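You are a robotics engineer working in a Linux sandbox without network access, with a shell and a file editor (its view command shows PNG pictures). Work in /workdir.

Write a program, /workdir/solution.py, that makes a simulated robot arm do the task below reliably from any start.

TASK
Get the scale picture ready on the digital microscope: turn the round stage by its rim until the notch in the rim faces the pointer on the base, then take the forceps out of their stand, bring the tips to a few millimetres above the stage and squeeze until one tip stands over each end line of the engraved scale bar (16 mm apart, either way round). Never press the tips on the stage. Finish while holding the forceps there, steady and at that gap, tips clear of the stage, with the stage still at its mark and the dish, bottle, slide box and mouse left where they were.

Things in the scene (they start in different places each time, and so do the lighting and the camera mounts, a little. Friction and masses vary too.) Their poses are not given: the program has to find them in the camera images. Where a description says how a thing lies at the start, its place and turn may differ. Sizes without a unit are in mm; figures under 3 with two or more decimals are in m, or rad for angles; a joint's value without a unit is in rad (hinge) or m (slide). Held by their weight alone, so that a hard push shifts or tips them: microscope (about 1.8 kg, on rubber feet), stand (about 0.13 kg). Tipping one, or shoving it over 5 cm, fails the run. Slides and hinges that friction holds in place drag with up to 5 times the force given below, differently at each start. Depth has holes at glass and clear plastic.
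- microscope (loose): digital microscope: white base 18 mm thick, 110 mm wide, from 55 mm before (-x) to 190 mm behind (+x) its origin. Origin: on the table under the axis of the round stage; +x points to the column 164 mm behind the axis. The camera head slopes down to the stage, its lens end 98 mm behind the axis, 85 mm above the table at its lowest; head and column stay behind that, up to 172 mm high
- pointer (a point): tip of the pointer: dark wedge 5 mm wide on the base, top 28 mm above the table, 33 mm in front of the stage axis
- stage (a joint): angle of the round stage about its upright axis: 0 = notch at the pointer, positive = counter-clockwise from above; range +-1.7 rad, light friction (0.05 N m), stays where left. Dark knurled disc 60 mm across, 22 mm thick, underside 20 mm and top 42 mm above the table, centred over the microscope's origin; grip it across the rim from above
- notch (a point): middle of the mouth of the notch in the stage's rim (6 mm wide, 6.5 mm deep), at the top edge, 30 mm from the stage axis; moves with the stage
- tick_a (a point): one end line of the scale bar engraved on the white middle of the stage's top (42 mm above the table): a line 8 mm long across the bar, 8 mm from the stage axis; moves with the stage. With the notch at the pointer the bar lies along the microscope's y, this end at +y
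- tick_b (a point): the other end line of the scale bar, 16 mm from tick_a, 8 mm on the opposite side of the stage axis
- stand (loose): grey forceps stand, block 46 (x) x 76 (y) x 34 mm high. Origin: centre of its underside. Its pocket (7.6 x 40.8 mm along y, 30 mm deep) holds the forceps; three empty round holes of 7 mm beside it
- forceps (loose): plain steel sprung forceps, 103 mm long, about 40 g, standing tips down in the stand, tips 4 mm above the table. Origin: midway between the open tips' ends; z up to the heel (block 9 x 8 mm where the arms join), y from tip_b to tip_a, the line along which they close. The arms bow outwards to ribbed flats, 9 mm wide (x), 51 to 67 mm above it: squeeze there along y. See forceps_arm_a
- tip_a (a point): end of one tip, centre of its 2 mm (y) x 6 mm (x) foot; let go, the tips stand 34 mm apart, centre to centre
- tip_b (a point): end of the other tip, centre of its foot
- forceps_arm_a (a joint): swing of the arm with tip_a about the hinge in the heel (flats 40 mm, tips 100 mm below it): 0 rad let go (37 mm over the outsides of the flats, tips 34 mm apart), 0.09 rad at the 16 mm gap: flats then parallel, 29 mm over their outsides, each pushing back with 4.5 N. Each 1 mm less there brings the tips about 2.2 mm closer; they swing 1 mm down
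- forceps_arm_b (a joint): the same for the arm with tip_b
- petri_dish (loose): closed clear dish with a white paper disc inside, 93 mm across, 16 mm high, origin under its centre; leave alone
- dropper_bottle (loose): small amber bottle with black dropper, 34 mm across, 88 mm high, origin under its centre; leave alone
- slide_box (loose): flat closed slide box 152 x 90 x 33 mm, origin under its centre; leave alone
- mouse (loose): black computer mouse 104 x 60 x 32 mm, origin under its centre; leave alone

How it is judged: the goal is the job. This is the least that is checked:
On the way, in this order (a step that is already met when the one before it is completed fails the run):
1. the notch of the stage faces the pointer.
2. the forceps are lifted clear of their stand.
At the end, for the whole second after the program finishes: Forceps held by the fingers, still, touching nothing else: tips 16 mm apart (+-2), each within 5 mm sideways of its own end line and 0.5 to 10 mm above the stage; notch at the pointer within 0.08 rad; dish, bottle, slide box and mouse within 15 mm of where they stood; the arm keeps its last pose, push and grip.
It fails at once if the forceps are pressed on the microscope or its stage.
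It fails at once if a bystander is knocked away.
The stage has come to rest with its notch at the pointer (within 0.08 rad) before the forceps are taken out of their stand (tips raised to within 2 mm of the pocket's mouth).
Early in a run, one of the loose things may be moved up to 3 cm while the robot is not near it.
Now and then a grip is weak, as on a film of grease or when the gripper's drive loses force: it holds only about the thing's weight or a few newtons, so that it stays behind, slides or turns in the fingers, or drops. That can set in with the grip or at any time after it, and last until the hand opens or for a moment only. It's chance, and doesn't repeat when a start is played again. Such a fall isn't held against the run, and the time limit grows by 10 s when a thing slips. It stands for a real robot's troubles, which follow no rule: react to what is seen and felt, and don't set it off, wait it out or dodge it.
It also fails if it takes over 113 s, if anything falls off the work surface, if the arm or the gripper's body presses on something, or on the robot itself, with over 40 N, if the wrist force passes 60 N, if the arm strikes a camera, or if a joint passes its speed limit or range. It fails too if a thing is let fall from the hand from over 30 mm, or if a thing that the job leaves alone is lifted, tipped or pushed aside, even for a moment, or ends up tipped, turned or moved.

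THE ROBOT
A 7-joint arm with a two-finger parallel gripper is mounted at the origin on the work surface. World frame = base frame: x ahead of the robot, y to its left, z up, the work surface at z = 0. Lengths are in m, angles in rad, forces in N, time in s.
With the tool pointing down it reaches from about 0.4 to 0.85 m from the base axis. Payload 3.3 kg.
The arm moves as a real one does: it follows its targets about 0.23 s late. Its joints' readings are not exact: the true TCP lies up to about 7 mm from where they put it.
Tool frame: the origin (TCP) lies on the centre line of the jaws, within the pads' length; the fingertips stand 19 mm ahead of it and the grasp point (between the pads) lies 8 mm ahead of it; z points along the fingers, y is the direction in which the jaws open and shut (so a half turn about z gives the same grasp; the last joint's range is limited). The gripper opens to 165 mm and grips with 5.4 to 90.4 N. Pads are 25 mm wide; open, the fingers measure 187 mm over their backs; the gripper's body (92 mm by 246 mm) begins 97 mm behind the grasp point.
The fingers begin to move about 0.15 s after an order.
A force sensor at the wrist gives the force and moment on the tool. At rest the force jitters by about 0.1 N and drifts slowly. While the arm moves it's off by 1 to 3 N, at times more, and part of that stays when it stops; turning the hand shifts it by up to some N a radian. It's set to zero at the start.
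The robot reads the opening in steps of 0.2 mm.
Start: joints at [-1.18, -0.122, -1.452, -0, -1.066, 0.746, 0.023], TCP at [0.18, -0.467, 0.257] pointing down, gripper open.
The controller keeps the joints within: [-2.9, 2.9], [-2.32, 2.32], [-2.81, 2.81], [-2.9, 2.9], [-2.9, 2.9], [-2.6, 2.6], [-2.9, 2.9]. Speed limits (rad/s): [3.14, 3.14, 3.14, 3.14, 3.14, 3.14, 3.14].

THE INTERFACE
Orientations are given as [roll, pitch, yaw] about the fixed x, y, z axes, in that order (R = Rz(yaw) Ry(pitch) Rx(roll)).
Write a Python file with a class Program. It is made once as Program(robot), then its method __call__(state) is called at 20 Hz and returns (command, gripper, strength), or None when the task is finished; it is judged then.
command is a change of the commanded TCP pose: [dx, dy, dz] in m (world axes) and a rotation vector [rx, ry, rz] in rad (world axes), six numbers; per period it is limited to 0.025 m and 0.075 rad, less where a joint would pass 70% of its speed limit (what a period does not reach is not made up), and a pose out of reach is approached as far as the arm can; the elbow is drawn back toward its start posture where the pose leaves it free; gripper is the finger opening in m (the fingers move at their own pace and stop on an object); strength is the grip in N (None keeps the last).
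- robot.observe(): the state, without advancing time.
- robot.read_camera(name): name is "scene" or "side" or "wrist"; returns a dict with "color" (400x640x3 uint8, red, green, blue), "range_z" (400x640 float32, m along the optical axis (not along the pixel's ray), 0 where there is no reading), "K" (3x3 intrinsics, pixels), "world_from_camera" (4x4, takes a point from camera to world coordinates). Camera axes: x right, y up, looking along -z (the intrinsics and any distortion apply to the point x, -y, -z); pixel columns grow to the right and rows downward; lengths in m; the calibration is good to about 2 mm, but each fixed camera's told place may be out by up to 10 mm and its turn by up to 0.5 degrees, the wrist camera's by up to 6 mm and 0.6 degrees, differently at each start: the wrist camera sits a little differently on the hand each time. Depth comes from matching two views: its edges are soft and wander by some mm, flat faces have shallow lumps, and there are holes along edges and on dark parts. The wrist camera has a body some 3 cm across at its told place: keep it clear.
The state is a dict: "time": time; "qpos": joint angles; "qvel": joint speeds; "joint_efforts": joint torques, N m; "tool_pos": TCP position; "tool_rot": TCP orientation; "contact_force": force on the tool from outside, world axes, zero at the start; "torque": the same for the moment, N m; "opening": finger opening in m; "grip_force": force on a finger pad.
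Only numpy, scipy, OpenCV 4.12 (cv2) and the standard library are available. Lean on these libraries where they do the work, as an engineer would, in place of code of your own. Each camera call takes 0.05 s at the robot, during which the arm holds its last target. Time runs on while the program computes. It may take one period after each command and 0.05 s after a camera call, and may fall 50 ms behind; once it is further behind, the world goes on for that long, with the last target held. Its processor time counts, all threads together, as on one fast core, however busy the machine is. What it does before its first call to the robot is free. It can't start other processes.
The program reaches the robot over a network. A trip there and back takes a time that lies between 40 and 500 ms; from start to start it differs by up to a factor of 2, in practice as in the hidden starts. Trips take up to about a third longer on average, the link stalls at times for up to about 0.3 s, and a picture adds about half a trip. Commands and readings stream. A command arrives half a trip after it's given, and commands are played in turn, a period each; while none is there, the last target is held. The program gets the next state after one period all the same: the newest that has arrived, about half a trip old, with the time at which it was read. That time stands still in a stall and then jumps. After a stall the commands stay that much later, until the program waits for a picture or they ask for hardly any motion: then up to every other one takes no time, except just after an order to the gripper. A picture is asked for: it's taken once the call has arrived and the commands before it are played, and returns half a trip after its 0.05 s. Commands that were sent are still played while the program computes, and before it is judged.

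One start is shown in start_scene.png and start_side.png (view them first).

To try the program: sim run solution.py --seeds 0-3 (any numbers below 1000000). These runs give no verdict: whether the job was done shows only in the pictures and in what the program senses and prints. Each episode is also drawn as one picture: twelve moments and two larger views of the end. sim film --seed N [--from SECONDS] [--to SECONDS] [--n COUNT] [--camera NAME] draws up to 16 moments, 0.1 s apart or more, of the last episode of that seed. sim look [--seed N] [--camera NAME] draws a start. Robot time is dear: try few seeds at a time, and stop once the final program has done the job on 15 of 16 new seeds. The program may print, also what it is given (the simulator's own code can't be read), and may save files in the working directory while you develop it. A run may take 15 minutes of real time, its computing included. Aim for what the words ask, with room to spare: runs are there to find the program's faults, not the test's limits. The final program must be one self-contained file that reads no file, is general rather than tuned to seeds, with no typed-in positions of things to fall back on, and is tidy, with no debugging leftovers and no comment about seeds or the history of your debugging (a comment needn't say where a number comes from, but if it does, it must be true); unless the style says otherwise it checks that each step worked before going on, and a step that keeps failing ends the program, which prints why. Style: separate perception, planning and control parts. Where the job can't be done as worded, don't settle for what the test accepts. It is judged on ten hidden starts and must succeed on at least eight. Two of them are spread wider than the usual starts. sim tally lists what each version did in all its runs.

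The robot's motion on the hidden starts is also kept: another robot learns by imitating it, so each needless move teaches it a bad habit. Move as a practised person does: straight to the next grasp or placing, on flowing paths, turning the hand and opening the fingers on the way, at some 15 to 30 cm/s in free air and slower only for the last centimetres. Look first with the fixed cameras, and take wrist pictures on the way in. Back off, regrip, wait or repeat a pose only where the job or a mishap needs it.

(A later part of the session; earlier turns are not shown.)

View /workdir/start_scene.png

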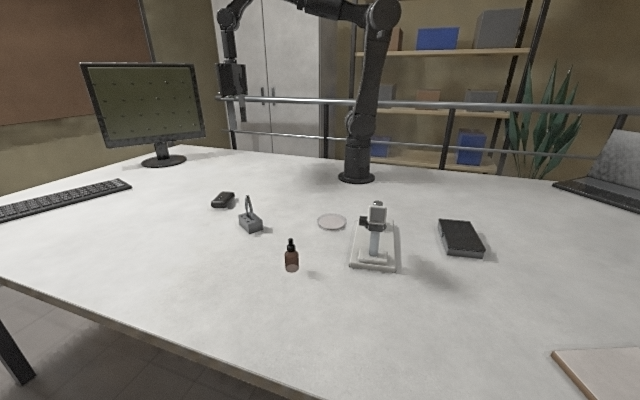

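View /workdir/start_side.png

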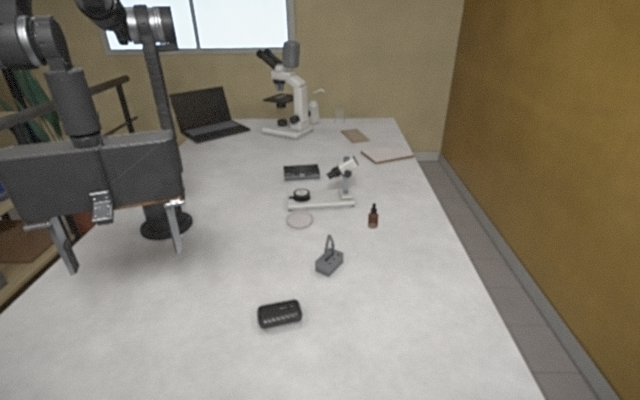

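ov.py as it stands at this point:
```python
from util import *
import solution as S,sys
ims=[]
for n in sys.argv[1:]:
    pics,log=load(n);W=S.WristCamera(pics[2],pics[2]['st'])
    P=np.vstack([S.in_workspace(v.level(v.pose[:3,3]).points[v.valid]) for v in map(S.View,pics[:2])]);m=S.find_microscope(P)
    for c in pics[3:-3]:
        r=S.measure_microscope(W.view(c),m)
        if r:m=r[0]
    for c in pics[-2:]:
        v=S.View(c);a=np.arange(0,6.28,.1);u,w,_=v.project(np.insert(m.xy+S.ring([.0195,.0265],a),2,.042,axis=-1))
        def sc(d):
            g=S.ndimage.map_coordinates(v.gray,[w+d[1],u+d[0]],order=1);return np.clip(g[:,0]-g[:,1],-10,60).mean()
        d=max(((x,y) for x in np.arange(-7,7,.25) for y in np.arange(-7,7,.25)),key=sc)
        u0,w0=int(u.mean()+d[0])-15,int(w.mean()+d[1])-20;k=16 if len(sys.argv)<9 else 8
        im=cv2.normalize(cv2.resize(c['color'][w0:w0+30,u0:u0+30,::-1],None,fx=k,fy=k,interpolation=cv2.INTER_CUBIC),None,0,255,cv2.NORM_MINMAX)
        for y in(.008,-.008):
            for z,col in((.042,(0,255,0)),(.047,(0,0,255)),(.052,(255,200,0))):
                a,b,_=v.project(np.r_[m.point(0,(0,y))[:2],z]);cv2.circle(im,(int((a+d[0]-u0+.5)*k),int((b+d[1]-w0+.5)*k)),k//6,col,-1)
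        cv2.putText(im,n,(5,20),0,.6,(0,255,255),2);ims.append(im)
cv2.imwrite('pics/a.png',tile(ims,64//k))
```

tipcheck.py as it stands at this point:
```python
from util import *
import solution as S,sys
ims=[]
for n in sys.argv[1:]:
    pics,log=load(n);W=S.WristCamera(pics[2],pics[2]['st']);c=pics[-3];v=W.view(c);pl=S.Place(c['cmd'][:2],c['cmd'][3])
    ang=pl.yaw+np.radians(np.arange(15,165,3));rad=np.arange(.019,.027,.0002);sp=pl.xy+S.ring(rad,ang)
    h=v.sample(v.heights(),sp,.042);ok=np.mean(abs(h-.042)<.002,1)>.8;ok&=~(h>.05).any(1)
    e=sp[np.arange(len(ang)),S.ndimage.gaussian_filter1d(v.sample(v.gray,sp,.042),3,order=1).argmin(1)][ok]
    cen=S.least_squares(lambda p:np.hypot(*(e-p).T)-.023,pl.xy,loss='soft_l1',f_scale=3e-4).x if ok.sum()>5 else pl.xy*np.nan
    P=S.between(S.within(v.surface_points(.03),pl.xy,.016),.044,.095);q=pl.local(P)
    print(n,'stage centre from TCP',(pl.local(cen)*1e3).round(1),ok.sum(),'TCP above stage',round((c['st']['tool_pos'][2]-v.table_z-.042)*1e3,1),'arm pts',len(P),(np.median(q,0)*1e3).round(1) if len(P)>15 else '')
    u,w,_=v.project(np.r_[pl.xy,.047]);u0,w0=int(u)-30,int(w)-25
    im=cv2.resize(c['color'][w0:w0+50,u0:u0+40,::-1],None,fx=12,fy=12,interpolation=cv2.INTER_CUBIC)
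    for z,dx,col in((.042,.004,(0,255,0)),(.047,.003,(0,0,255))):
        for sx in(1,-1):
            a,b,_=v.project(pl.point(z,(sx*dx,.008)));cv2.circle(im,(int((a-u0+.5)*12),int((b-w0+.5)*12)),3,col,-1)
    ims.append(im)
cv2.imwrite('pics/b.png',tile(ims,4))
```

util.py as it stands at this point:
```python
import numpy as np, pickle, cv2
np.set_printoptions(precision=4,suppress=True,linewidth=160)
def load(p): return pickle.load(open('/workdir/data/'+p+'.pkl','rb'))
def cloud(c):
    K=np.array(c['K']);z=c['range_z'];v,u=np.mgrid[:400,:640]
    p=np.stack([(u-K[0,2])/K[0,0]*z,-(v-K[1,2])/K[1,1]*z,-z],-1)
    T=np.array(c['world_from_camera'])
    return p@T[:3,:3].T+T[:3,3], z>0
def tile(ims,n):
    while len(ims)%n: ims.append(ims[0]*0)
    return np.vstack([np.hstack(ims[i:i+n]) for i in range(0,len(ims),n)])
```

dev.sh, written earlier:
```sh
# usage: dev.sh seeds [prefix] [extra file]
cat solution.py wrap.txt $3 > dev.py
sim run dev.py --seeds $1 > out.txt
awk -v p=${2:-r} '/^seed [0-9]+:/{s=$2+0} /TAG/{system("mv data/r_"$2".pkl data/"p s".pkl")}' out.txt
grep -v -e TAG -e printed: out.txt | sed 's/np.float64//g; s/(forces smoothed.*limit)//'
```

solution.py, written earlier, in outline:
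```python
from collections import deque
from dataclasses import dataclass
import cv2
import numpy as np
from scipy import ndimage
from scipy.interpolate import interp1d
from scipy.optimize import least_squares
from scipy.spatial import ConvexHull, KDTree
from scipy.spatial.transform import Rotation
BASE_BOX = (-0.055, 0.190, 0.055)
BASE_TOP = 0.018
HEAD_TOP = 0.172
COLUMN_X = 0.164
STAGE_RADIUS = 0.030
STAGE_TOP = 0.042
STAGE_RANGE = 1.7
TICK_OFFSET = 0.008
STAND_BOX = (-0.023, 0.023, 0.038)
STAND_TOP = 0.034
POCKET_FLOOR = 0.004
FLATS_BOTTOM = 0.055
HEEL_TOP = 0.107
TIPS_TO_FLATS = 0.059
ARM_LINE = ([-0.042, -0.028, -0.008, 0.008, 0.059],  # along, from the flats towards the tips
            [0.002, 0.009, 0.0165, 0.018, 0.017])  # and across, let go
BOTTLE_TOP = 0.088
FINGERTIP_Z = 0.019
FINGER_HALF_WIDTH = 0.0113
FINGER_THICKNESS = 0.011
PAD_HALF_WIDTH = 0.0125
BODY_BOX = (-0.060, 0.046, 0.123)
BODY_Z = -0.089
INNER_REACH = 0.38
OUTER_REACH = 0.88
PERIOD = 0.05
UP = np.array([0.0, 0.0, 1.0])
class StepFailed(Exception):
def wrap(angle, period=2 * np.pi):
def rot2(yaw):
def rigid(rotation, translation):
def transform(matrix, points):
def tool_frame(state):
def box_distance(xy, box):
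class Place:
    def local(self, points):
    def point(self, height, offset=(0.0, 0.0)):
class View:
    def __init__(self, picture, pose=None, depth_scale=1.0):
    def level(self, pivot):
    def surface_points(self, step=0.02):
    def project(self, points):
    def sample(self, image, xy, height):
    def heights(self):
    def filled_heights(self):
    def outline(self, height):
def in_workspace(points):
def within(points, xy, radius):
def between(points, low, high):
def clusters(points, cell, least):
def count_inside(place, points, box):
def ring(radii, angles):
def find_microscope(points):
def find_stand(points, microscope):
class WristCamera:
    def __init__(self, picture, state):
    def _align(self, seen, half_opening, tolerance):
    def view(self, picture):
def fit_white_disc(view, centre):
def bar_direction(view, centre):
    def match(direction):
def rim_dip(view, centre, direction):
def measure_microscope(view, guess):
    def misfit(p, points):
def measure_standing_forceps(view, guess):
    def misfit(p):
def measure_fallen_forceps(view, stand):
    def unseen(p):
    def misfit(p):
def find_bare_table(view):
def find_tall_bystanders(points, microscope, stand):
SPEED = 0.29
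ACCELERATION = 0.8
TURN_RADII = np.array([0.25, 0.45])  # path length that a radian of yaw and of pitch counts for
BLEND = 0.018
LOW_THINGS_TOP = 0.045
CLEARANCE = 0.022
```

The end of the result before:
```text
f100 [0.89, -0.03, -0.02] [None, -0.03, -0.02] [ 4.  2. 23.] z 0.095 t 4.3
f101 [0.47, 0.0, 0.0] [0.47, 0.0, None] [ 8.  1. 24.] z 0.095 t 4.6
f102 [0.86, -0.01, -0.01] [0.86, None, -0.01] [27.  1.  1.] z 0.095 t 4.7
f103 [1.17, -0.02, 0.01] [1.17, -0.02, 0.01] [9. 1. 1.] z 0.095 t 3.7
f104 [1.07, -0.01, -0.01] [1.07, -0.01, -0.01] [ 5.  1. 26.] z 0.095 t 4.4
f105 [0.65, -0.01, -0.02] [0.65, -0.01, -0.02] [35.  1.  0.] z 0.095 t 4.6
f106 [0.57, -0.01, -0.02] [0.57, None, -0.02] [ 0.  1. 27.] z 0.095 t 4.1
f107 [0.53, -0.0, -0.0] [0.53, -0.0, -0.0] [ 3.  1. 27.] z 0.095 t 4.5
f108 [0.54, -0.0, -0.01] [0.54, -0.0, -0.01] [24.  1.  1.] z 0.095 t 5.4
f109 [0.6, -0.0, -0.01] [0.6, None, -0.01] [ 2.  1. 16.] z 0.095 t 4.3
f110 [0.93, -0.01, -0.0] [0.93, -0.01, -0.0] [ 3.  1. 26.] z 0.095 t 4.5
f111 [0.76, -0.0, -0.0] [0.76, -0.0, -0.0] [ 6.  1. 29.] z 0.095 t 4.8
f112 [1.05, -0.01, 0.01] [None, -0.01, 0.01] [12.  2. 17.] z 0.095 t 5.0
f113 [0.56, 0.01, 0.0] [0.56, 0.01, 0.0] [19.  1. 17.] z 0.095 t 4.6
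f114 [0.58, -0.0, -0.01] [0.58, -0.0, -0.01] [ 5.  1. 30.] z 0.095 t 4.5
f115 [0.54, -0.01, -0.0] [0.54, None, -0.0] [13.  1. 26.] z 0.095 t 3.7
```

```bash
cd /workdir; bash dev.sh 200-215 g | grep -v drawn | paste -s | sed 's/seed /\nseed /g; s/\s\+/ /g' | sed 's/ seed /\nseed /g'; python3 ov.py g{200..215}; cp pics/a.png pics/c.png; python3 tipcheck.py g{200..215}
python3 - <<'E'
from util import *
ims=[]
for i in range(200,216):
    pics,_=load(f'g{i}');A,B=(cv2.cvtColor(c['color'],cv2.COLOR_RGB2GRAY) for c in(pics[0],pics[-2]));ims.append(np.dstack([A,A,B])[140:340,100:580])
cv2.imwrite('pics/c.png',np.vstack([cv2.imread('pics/c.png'),tile(ims,4)]))
E
sed -i "s/11931893:'behind'/11931893:'slide'/" inj.txt; bash dev.sh 2-5 m inj.txt | grep -v drawn; python3 ov.py m{2..5}; sim run solution.py --seeds 300
```

View /workdir/pics/c.png

View /workdir/pics/a.png

```text

seed 200: ran (25.06 s, 0.17 s of it while the program computed) peaks : {'wrist_N': 7.86, 'joint_speed': 0.34} 21.9 s: holding the forceps over the scale bar, notch -0.014 rad off end 29.02 4.46 [ 0.2 0.4 -0. ]
seed 201: ran (20.88 s, 0.22 s of it while the program computed) peaks : {'wrist_N': 7.19, 'joint_speed': 0.24} 18.0 s: holding the forceps over the scale bar, notch -0.003 rad off end 29.02 4.47 [0.4 0.3 0. ]
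seed 202: ran (24.56 s, 0.22 s of it while the program computed) peaks : {'wrist_N': 5.65, 'joint_speed': 0.51} 21.2 s: holding the forceps over the scale bar, notch +0.002 rad off end 29.02 4.54 [ 0. 0.3 -0.1]
seed 203: ran (23.65 s, 0.17 s of it while the program computed) peaks : {'wrist_N': 8.46, 'joint_speed': 0.3} 20.7 s: holding the forceps over the scale bar, notch -0.002 rad off end 29.02 4.36 [0.4 0.4 0. ]
seed 204: ran (21.57 s, 0.15 s of it while the program computed) peaks : {'wrist_N': 8.62, 'joint_speed': 0.39} 18.8 s: holding the forceps over the scale bar, notch +0.006 rad off end 29.02 4.47 [ 0.2 0.2 -0. ]
seed 205: ran (23.49 s, 0.15 s of it while the program computed) peaks : {'wrist_N': 5.92, 'joint_speed': 0.3} 20.3 s: holding the forceps over the scale bar, notch -0.004 rad off end 29.02 4.41 [ 0.2 0.3 -0.1]
seed 206: ran (26.34 s, 0.2 s of it while the program computed) peaks : {'wrist_N': 10.05, 'joint_speed': 0.29} 22.7 s: holding the forceps over the scale bar, notch -0.016 rad off end 29.02 4.46 [0.4 0.3 0. ]
seed 207: ran (23.82 s, 0.23 s of it while the program computed) peaks : {'wrist_N': 7.51, 'joint_speed': 0.36} 20.6 s: holding the forceps over the scale bar, notch -0.008 rad off end 29.02 4.4 [ 0.1 0.2 -0. ]
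seed 208: ran (21.72 s, 0.13 s of it while the program computed) peaks : {'wrist_N': 6.54, 'joint_speed': 0.36} 18.9 s: holding the forceps over the scale bar, notch +0.004 rad off end 29.02 4.53 [ 0.2 0.3 -0.1]
seed 209: ran (24.36 s, 0.14 s of it while the program computed) peaks : {'wrist_N': 6.07, 'joint_speed': 0.29} 20.8 s: holding the forceps over the scale bar, notch -0.011 rad off end 29.02 4.43 [0.4 0.1 0. ]
seed 210: ran (24.71 s, 0.14 s of it while the program computed) peaks : {'wrist_N': 6.47, 'joint_speed': 0.3} 21.2 s: holding the forceps over the scale bar, notch +0.003 rad off end 29.02 4.42 [0.2 0.1 0. ]
seed 211: ran (22.72 s, 0.09 s of it while the program computed) peaks : {'wrist_N': 9.63, 'joint_speed': 0.4} 19.9 s: holding the forceps over the scale bar, notch +0.011 rad off end 29.02 4.47 [0.5 0.4 0. ]
seed 212: ran (24.7 s, 0.19 s of it while the program computed) peaks : {'wrist_N': 6.99, 'joint_speed': 0.3} 21.1 s: holding the forceps over the scale bar, notch -0.018 rad off end 29.02 4.45 [ 0.1 -0. -0. ]
seed 213: ran (18.47 s, 0.2 s of it while the program computed) peaks : {'wrist_N': 5.95, 'joint_speed': 0.35} Giving up: the forceps are neither in their stand nor lying flat in sight end 76.07 0.0 [-128.8 1.8 0.4]
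seed 214: ran (23.97 s, 0.17 s of it while the program computed) peaks : {'wrist_N': 6.48, 'joint_speed': 0.29} 20.7 s: holding the forceps over the scale bar, notch -0.001 rad off end 29.02 4.42 [ 0.2 0.3 -0.1]
seed 215: ran (23.68 s, 0.19 s of it while the program computed) peaks : {'wrist_N': 7.65, 'joint_speed': 0.3} 20.6 s: holding the forceps over the scale bar, notch -0.013 rad off end 29.02 4.4 [ 0.1 0.3 -0.1] 16 run
g200 stage centre from TCP [ 0.3 -1. ] 10 TCP above stage 73.2 arm pts 0 
g201 stage centre from TCP [-0.4  0.2] 11 TCP above stage 73.3 arm pts 0 
g202 stage centre from TCP [nan nan] 0 TCP above stage 73.2 arm pts 0 
g203 stage centre from TCP [-0.5 -0.5] 18 TCP above stage 73.3 arm pts 2 
g204 stage centre from TCP [-0.1  0. ] 12 TCP above stage 73.2 arm pts 0 
g205 stage centre from TCP [nan nan] 0 TCP above stage 73.2 arm pts 0 
g206 stage centre from TCP [-0.3 -0.8] 12 TCP above stage 73.1 arm pts 0 
g207 stage centre from TCP [nan nan] 0 TCP above stage 73.3 arm pts 0 
g208 stage centre from TCP [-0.3  0.2] 23 TCP above stage 73.3 arm pts 46 [ 1.1 10.1]
g209 stage centre from TCP [0.1 0. ] 11 TCP above stage 73.1 arm pts 0 
g210 stage centre from TCP [0.5 0.9] 25 TCP above stage 73.2 arm pts 79 [ 1.3 10.4]
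g211 stage centre from TCP [-0.2 -0.6] 12 TCP above stage 73.2 arm pts 0 
g212 stage centre from TCP [nan nan] 0 TCP above stage 73.0 arm pts 0 
g213 stage centre from TCP [nan nan] 0 TCP above stage 165.7 arm pts 0 
g214 stage centre from TCP [-0.2  0.2] 17 TCP above stage 73.2 arm pts 6 
g215 stage centre from TCP [-0.1  0.1] 18 TCP above stage 73.3 arm pts 1 
seed 2: ran (28.63 s, 0.23 s of it while the program computed)
  peaks : {'wrist_N': 8.34, 'joint_speed': 0.29}
    MODE slide
    19.0 s: the grip feels wrong; reseating the forceps on the table
    25.1 s: holding the forceps over the scale bar, notch -0.004 rad off
    end 29.02 4.51 [ 0.3  0.4 -0. ]
seed 3: ran (30.05 s, 0.28 s of it while the program computed)
  peaks : {'wrist_N': 6.19, 'joint_speed': 0.36}
    MODE drop4
    16.7 s: the forceps are out of the fingers; looking for them
    27.0 s: holding the forceps over the scale bar, notch +0.013 rad off
    end 29.02 4.82 [0.2 0.2 0.2]
seed 4: ran (37.11 s, 0.45 s of it while the program computed)
  peaks : {'wrist_N': 8.41, 'joint_speed': 0.39}
    MODE drop4
    18.2 s: the forceps are out of the fingers; looking for them
    Giving up: the forceps are neither in their stand nor lying flat in sight
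    end 76.07 0.0 [ 7.60e+00 -1.14e+02  1.00e-01]
seed 5: ran (35.6 s, 0.33 s of it while the program computed)
  peaks : {'wrist_N': 6.65, 'joint_speed': 0.42}
    MODE drop2
    20.4 s: the forceps are out of the fingers; looking for them
    31.8 s: holding the forceps over the scale bar, notch -0.007 rad off
    end 29.02 4.94 [0.2 0.2 0.2]
4 run
seed 300: ran (21.77 s, 0.06 s of it while the program computed)
  peaks (forces smoothed over 0.04 s; joint_speed as a share of its limit): {'wrist_N': 6.67, 'joint_speed': 0.3}
  printed:
    20.1 s: holding the forceps over the scale bar, notch +0.002 rad off
seed 300 drawn, picture: /workdir/pics/film_85_300.png
1 run
```

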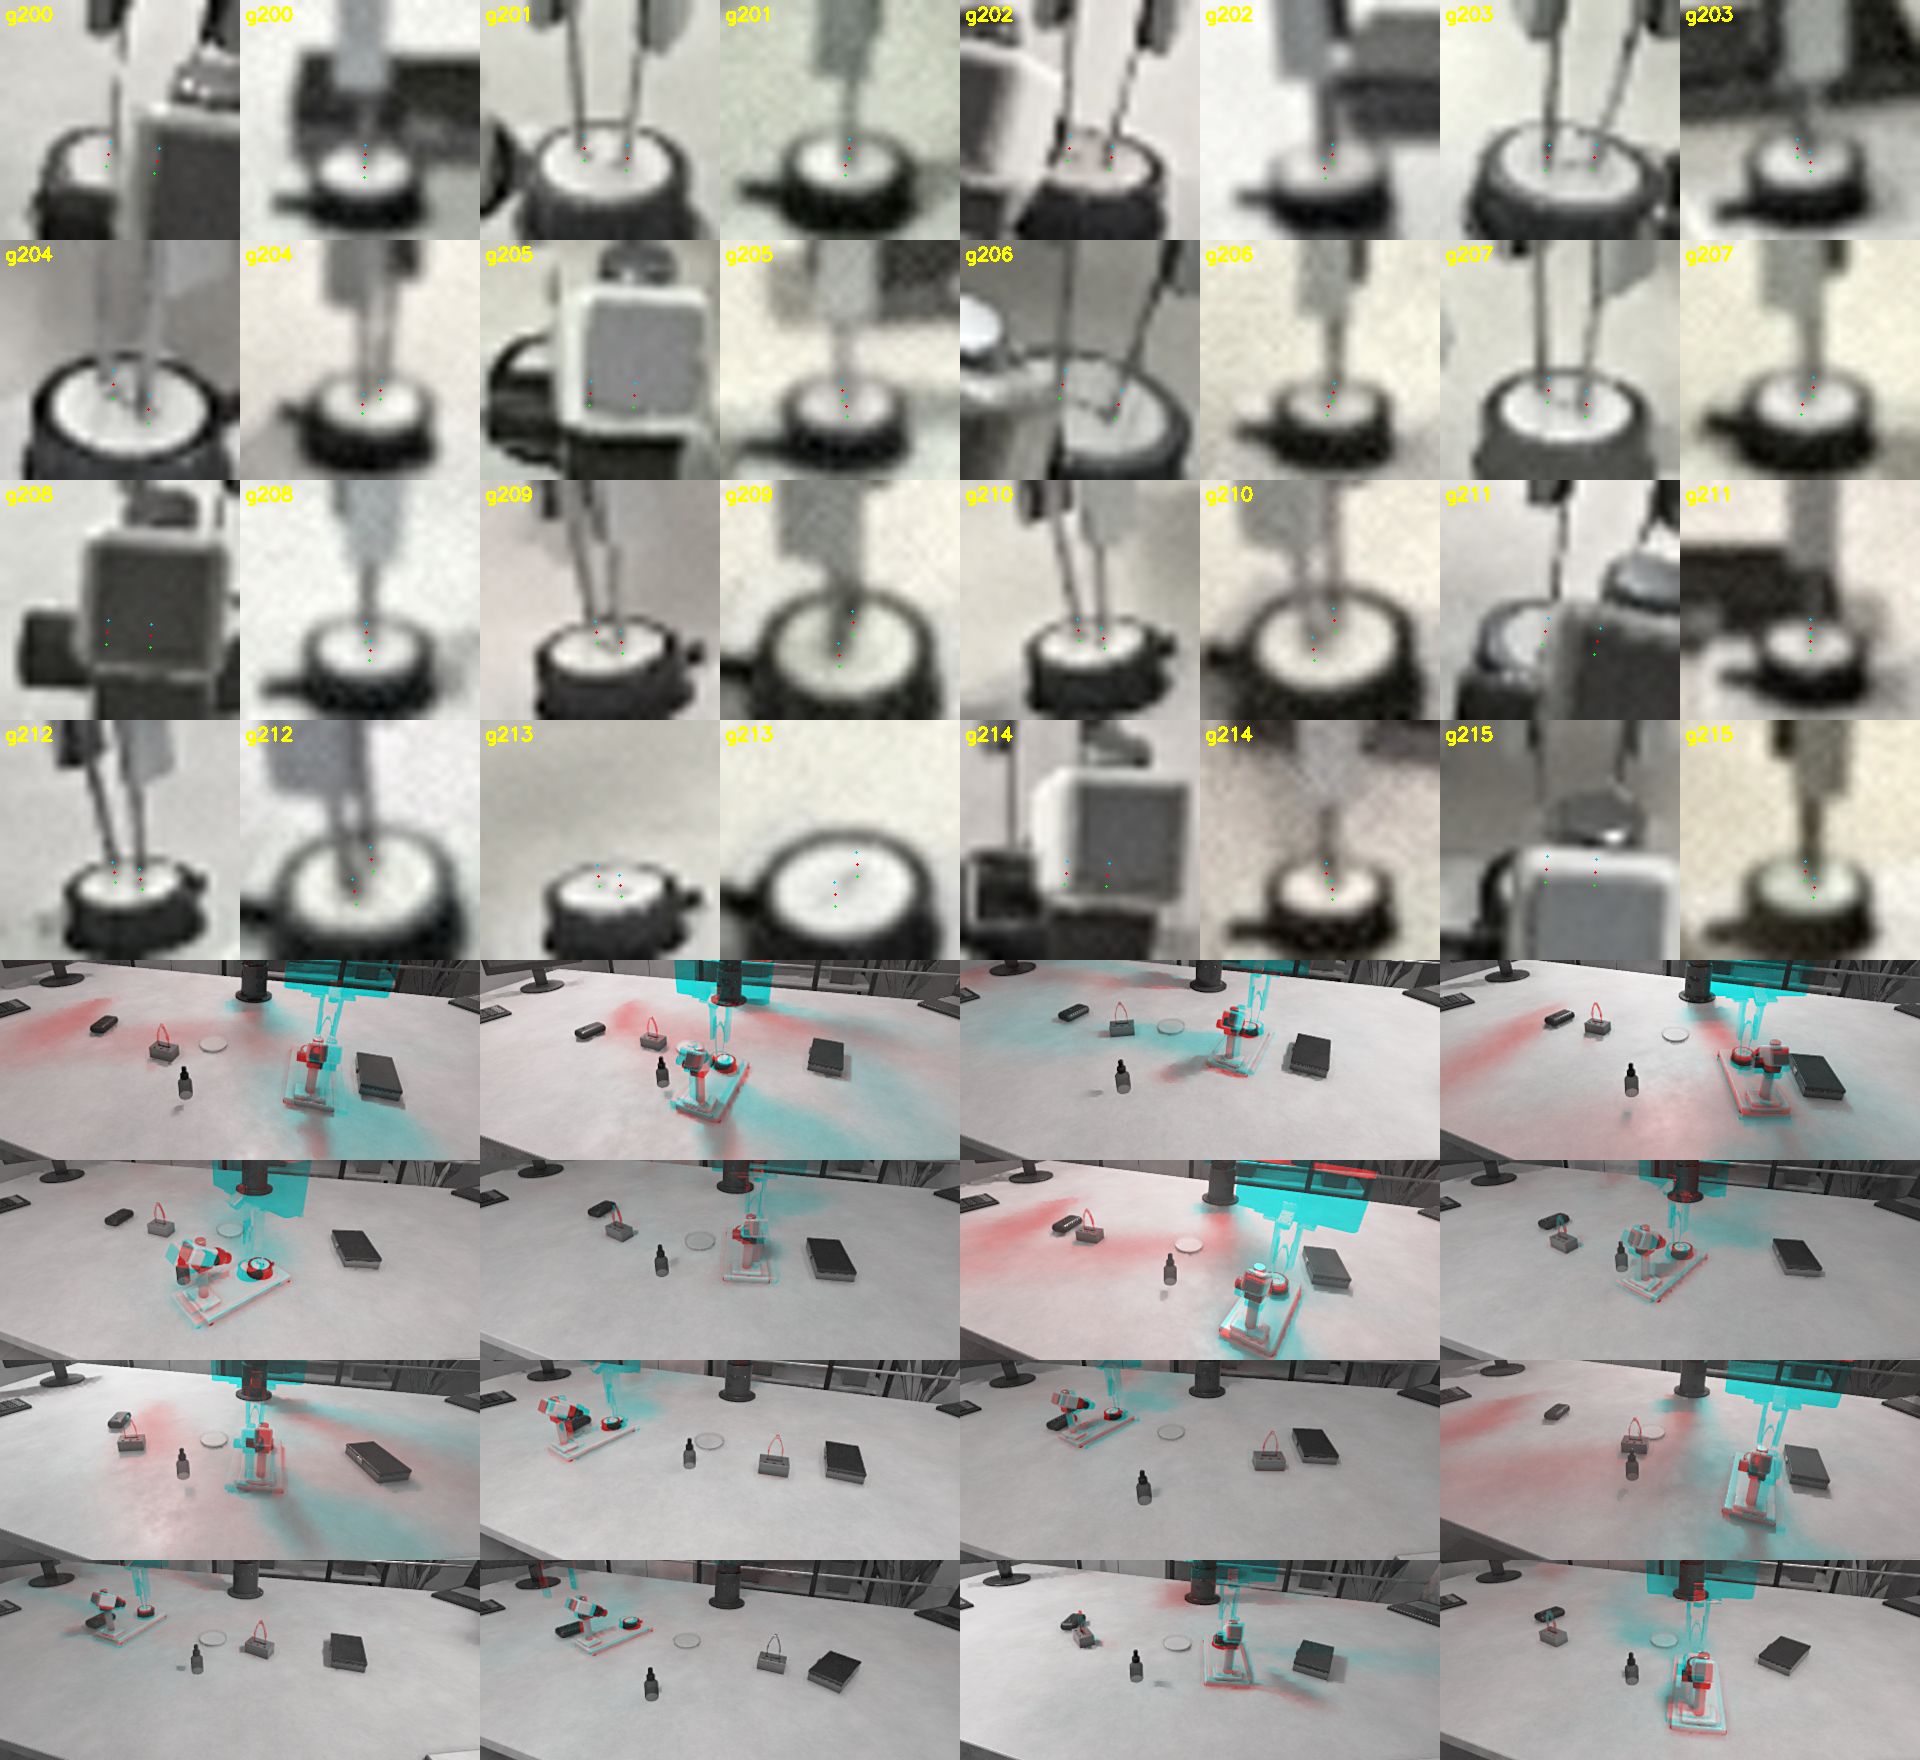

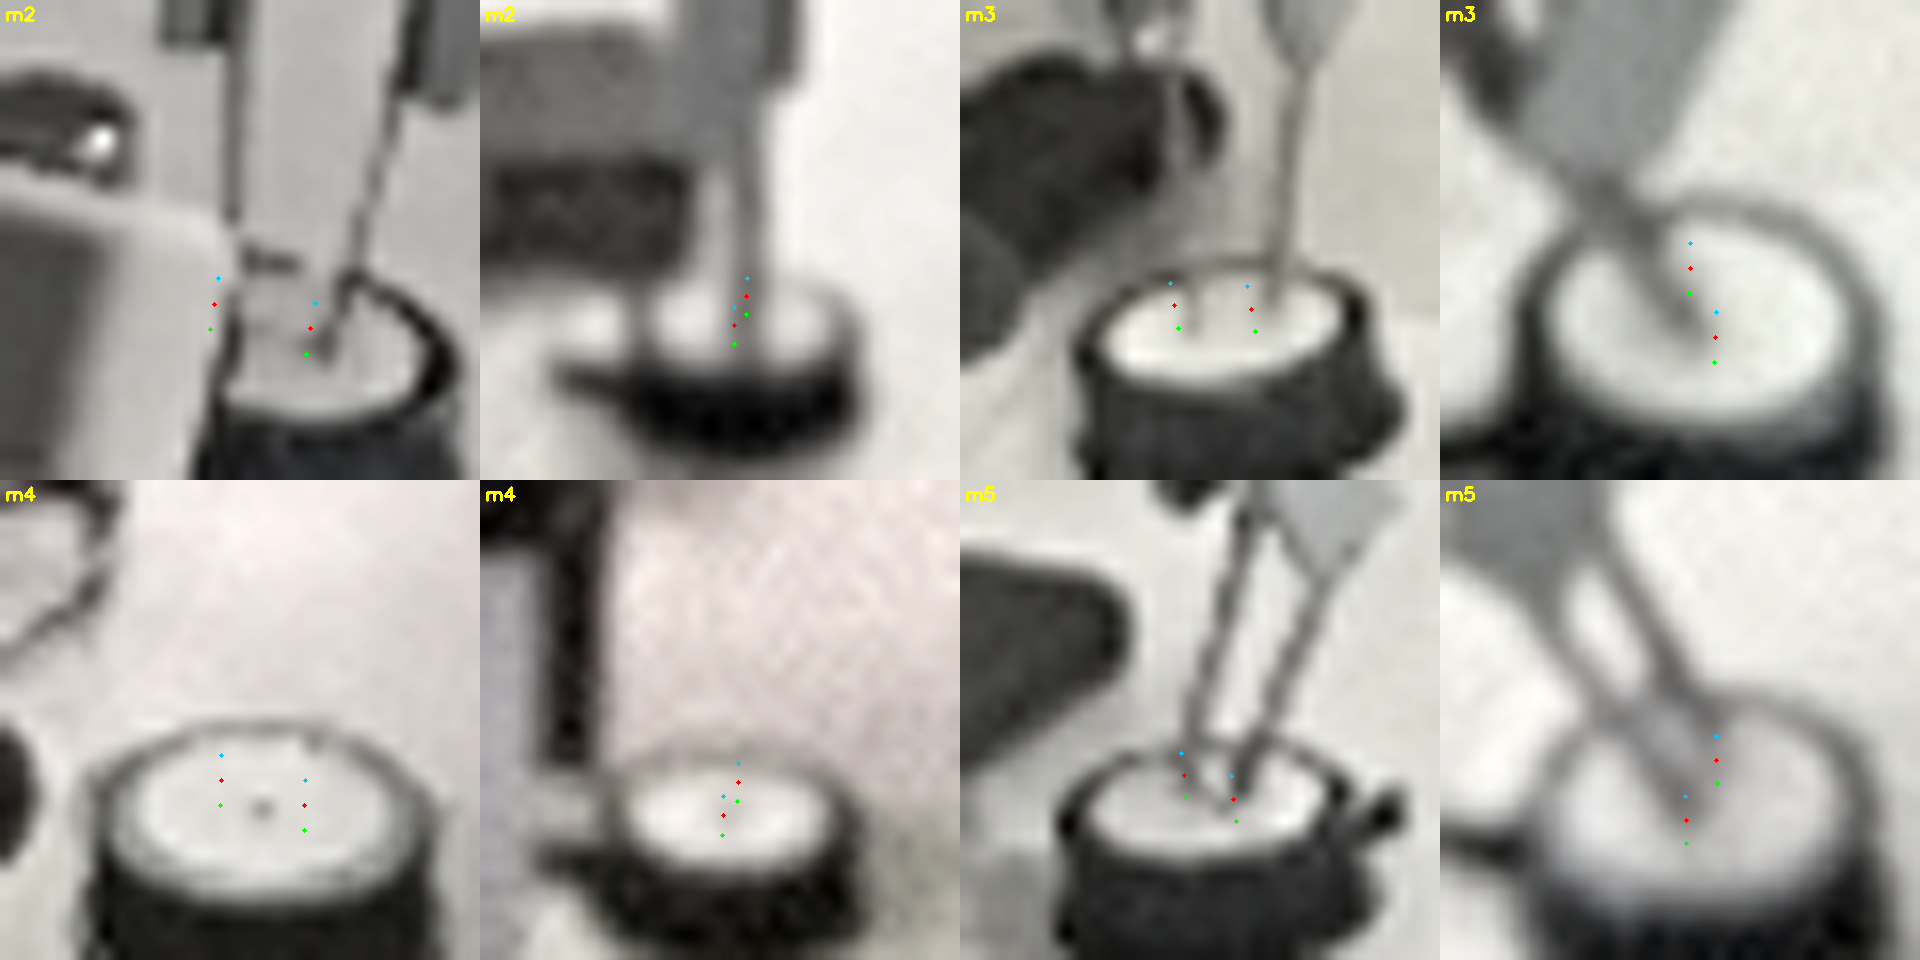

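```bash
cd /workdir; cat > e.py <<'E'
from util import *
import solution as S,sys
for n in sys.argv[1:]:
    pics,log=load(n)
    P=np.vstack([S.in_workspace(v.level(v.pose[:3,3]).points[v.valid]) for v in map(S.View,pics[:2])]);m=S.find_microscope(P);s=S.find_stand(P,m)
    P=P[S.box_distance(m.local(P),S.BASE_BOX)>.02];out=[]
    for top in S.clusters(S.between(P,.055,.117),.015,3):
        c=np.median(top[:,:2],0)
        if np.linalg.norm(c)>.88: continue
        N=S.within(P,c,.07);b,t=S.between(N,.02,.042),S.between(N,-.01,.008)
        sc=max(S.count_inside(p,b,S.STAND_BOX)-S.count_inside(p,t,S.STAND_BOX) for y in np.radians(np.arange(-90,90,6)) for d in np.linspace(-.012,.012,5) for p in [S.Place(c+d*S.rot2(y)[:,0],y)])
        if sc>0: out.append((int(sc),len(top),c.round(2).tolist()))
    print(n,s.xy.round(2),sorted(out)[::-1])
E
python3 e.py r{0..11} f{100..115} g{200..215}; python3 - <<'E'
from util import *
cv2.imwrite('pics/a.png',tile([load('g213')[0][k]['color'][...,::-1] for k in(1,5)]+[load('m4')[0][k]['color'][...,::-1] for k in(8,-1)],2))
E
```

View /workdir/pics/a.png

```text
r0 [ 0.52 -0.07] [(426, 34, [0.53, -0.06])]
r1 [0.53 0.34] [(374, 66, [0.52, 0.34])]
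r2 [ 0.54 -0.2 ] [(359, 120, [0.54, -0.2])]
r3 [0.5  0.13] [(279, 72, [0.49, 0.13])]
r4 [ 0.61 -0.22] [(371, 94, [0.61, -0.22])]
r5 [0.49 0.3 ] [(327, 67, [0.48, 0.3])]
r6 [ 0.67 -0.23] [(498, 132, [0.66, -0.24])]
r7 [0.44 0.21] [(282, 40, [0.43, 0.21])]
r8 [ 0.53 -0.16] [(320, 89, [0.53, -0.16])]
r9 [0.45 0.07] [(300, 31, [0.45, 0.07])]
r10 [ 0.42 -0.31] [(403, 111, [0.42, -0.31])]
r11 [ 0.45 -0.25] [(366, 90, [0.45, -0.25])]
f100 [ 0.63 -0.29] [(504, 126, [0.62, -0.29])]
f101 [0.54 0.19] [(311, 41, [0.53, 0.19])]
f102 [ 0.42 -0.26] [(330, 58, [0.42, -0.26])]
f103 [0.5  0.11] [(306, 74, [0.5, 0.11])]
f104 [ 0.48 -0.16] [(338, 59, [0.47, -0.16])]
f105 [ 0.53 -0.2 ] [(355, 52, [0.52, -0.2])]
f106 [0.64 0.25] [(446, 103, [0.64, 0.25])]
f107 [ 0.51 -0.1 ] [(305, 58, [0.52, -0.1])]
f108 [ 0.42 -0.27] [(318, 65, [0.42, -0.27])]
f109 [0.4  0.35] [(258, 24, [0.39, 0.35])]
f110 [0.52 0.16] [(335, 35, [0.52, 0.16])]
f111 [ 0.45 -0.33] [(323, 64, [0.45, -0.33])]
f112 [ 0.51 -0.25] [(399, 104, [0.51, -0.25])]
f113 [ 0.61 -0.04] [(399, 91, [0.61, -0.04])]
f114 [0.52 0.05] [(325, 71, [0.52, 0.05])]
f115 [0.41 0.15] [(245, 38, [0.41, 0.15])]
g200 [ 0.56 -0.13] [(379, 71, [0.56, -0.13])]
g201 [ 0.49 -0.13] [(289, 81, [0.49, -0.13])]
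g202 [ 0.5  -0.15] [(394, 50, [0.5, -0.15])]
g203 [ 0.46 -0.24] [(318, 96, [0.45, -0.24])]
g204 [ 0.49 -0.2 ] [(359, 87, [0.49, -0.2])]
g205 [ 0.53 -0.25] [(388, 124, [0.53, -0.25])]
g206 [ 0.54 -0.31] [(337, 103, [0.54, -0.31])]
g207 [ 0.57 -0.24] [(406, 136, [0.57, -0.24])]
g208 [ 0.59 -0.25] [(467, 76, [0.59, -0.25])]
g209 [0.53 0.24] [(337, 42, [0.53, 0.24])]
g210 [0.51 0.29] [(379, 56, [0.51, 0.28])]
g211 [ 0.55 -0.03] [(398, 65, [0.55, -0.03])]
g212 [0.48 0.16] [(283, 67, [0.47, 0.16])]
g213 [ 0.51 -0.43] [(604, 4, [0.52, -0.41]), (301, 31, [0.47, 0.26])]
g214 [ 0.53 -0.25] [(375, 117, [0.54, -0.26])]
g215 [ 0.57 -0.3 ] [(432, 126, [0.57, -0.3])]
```

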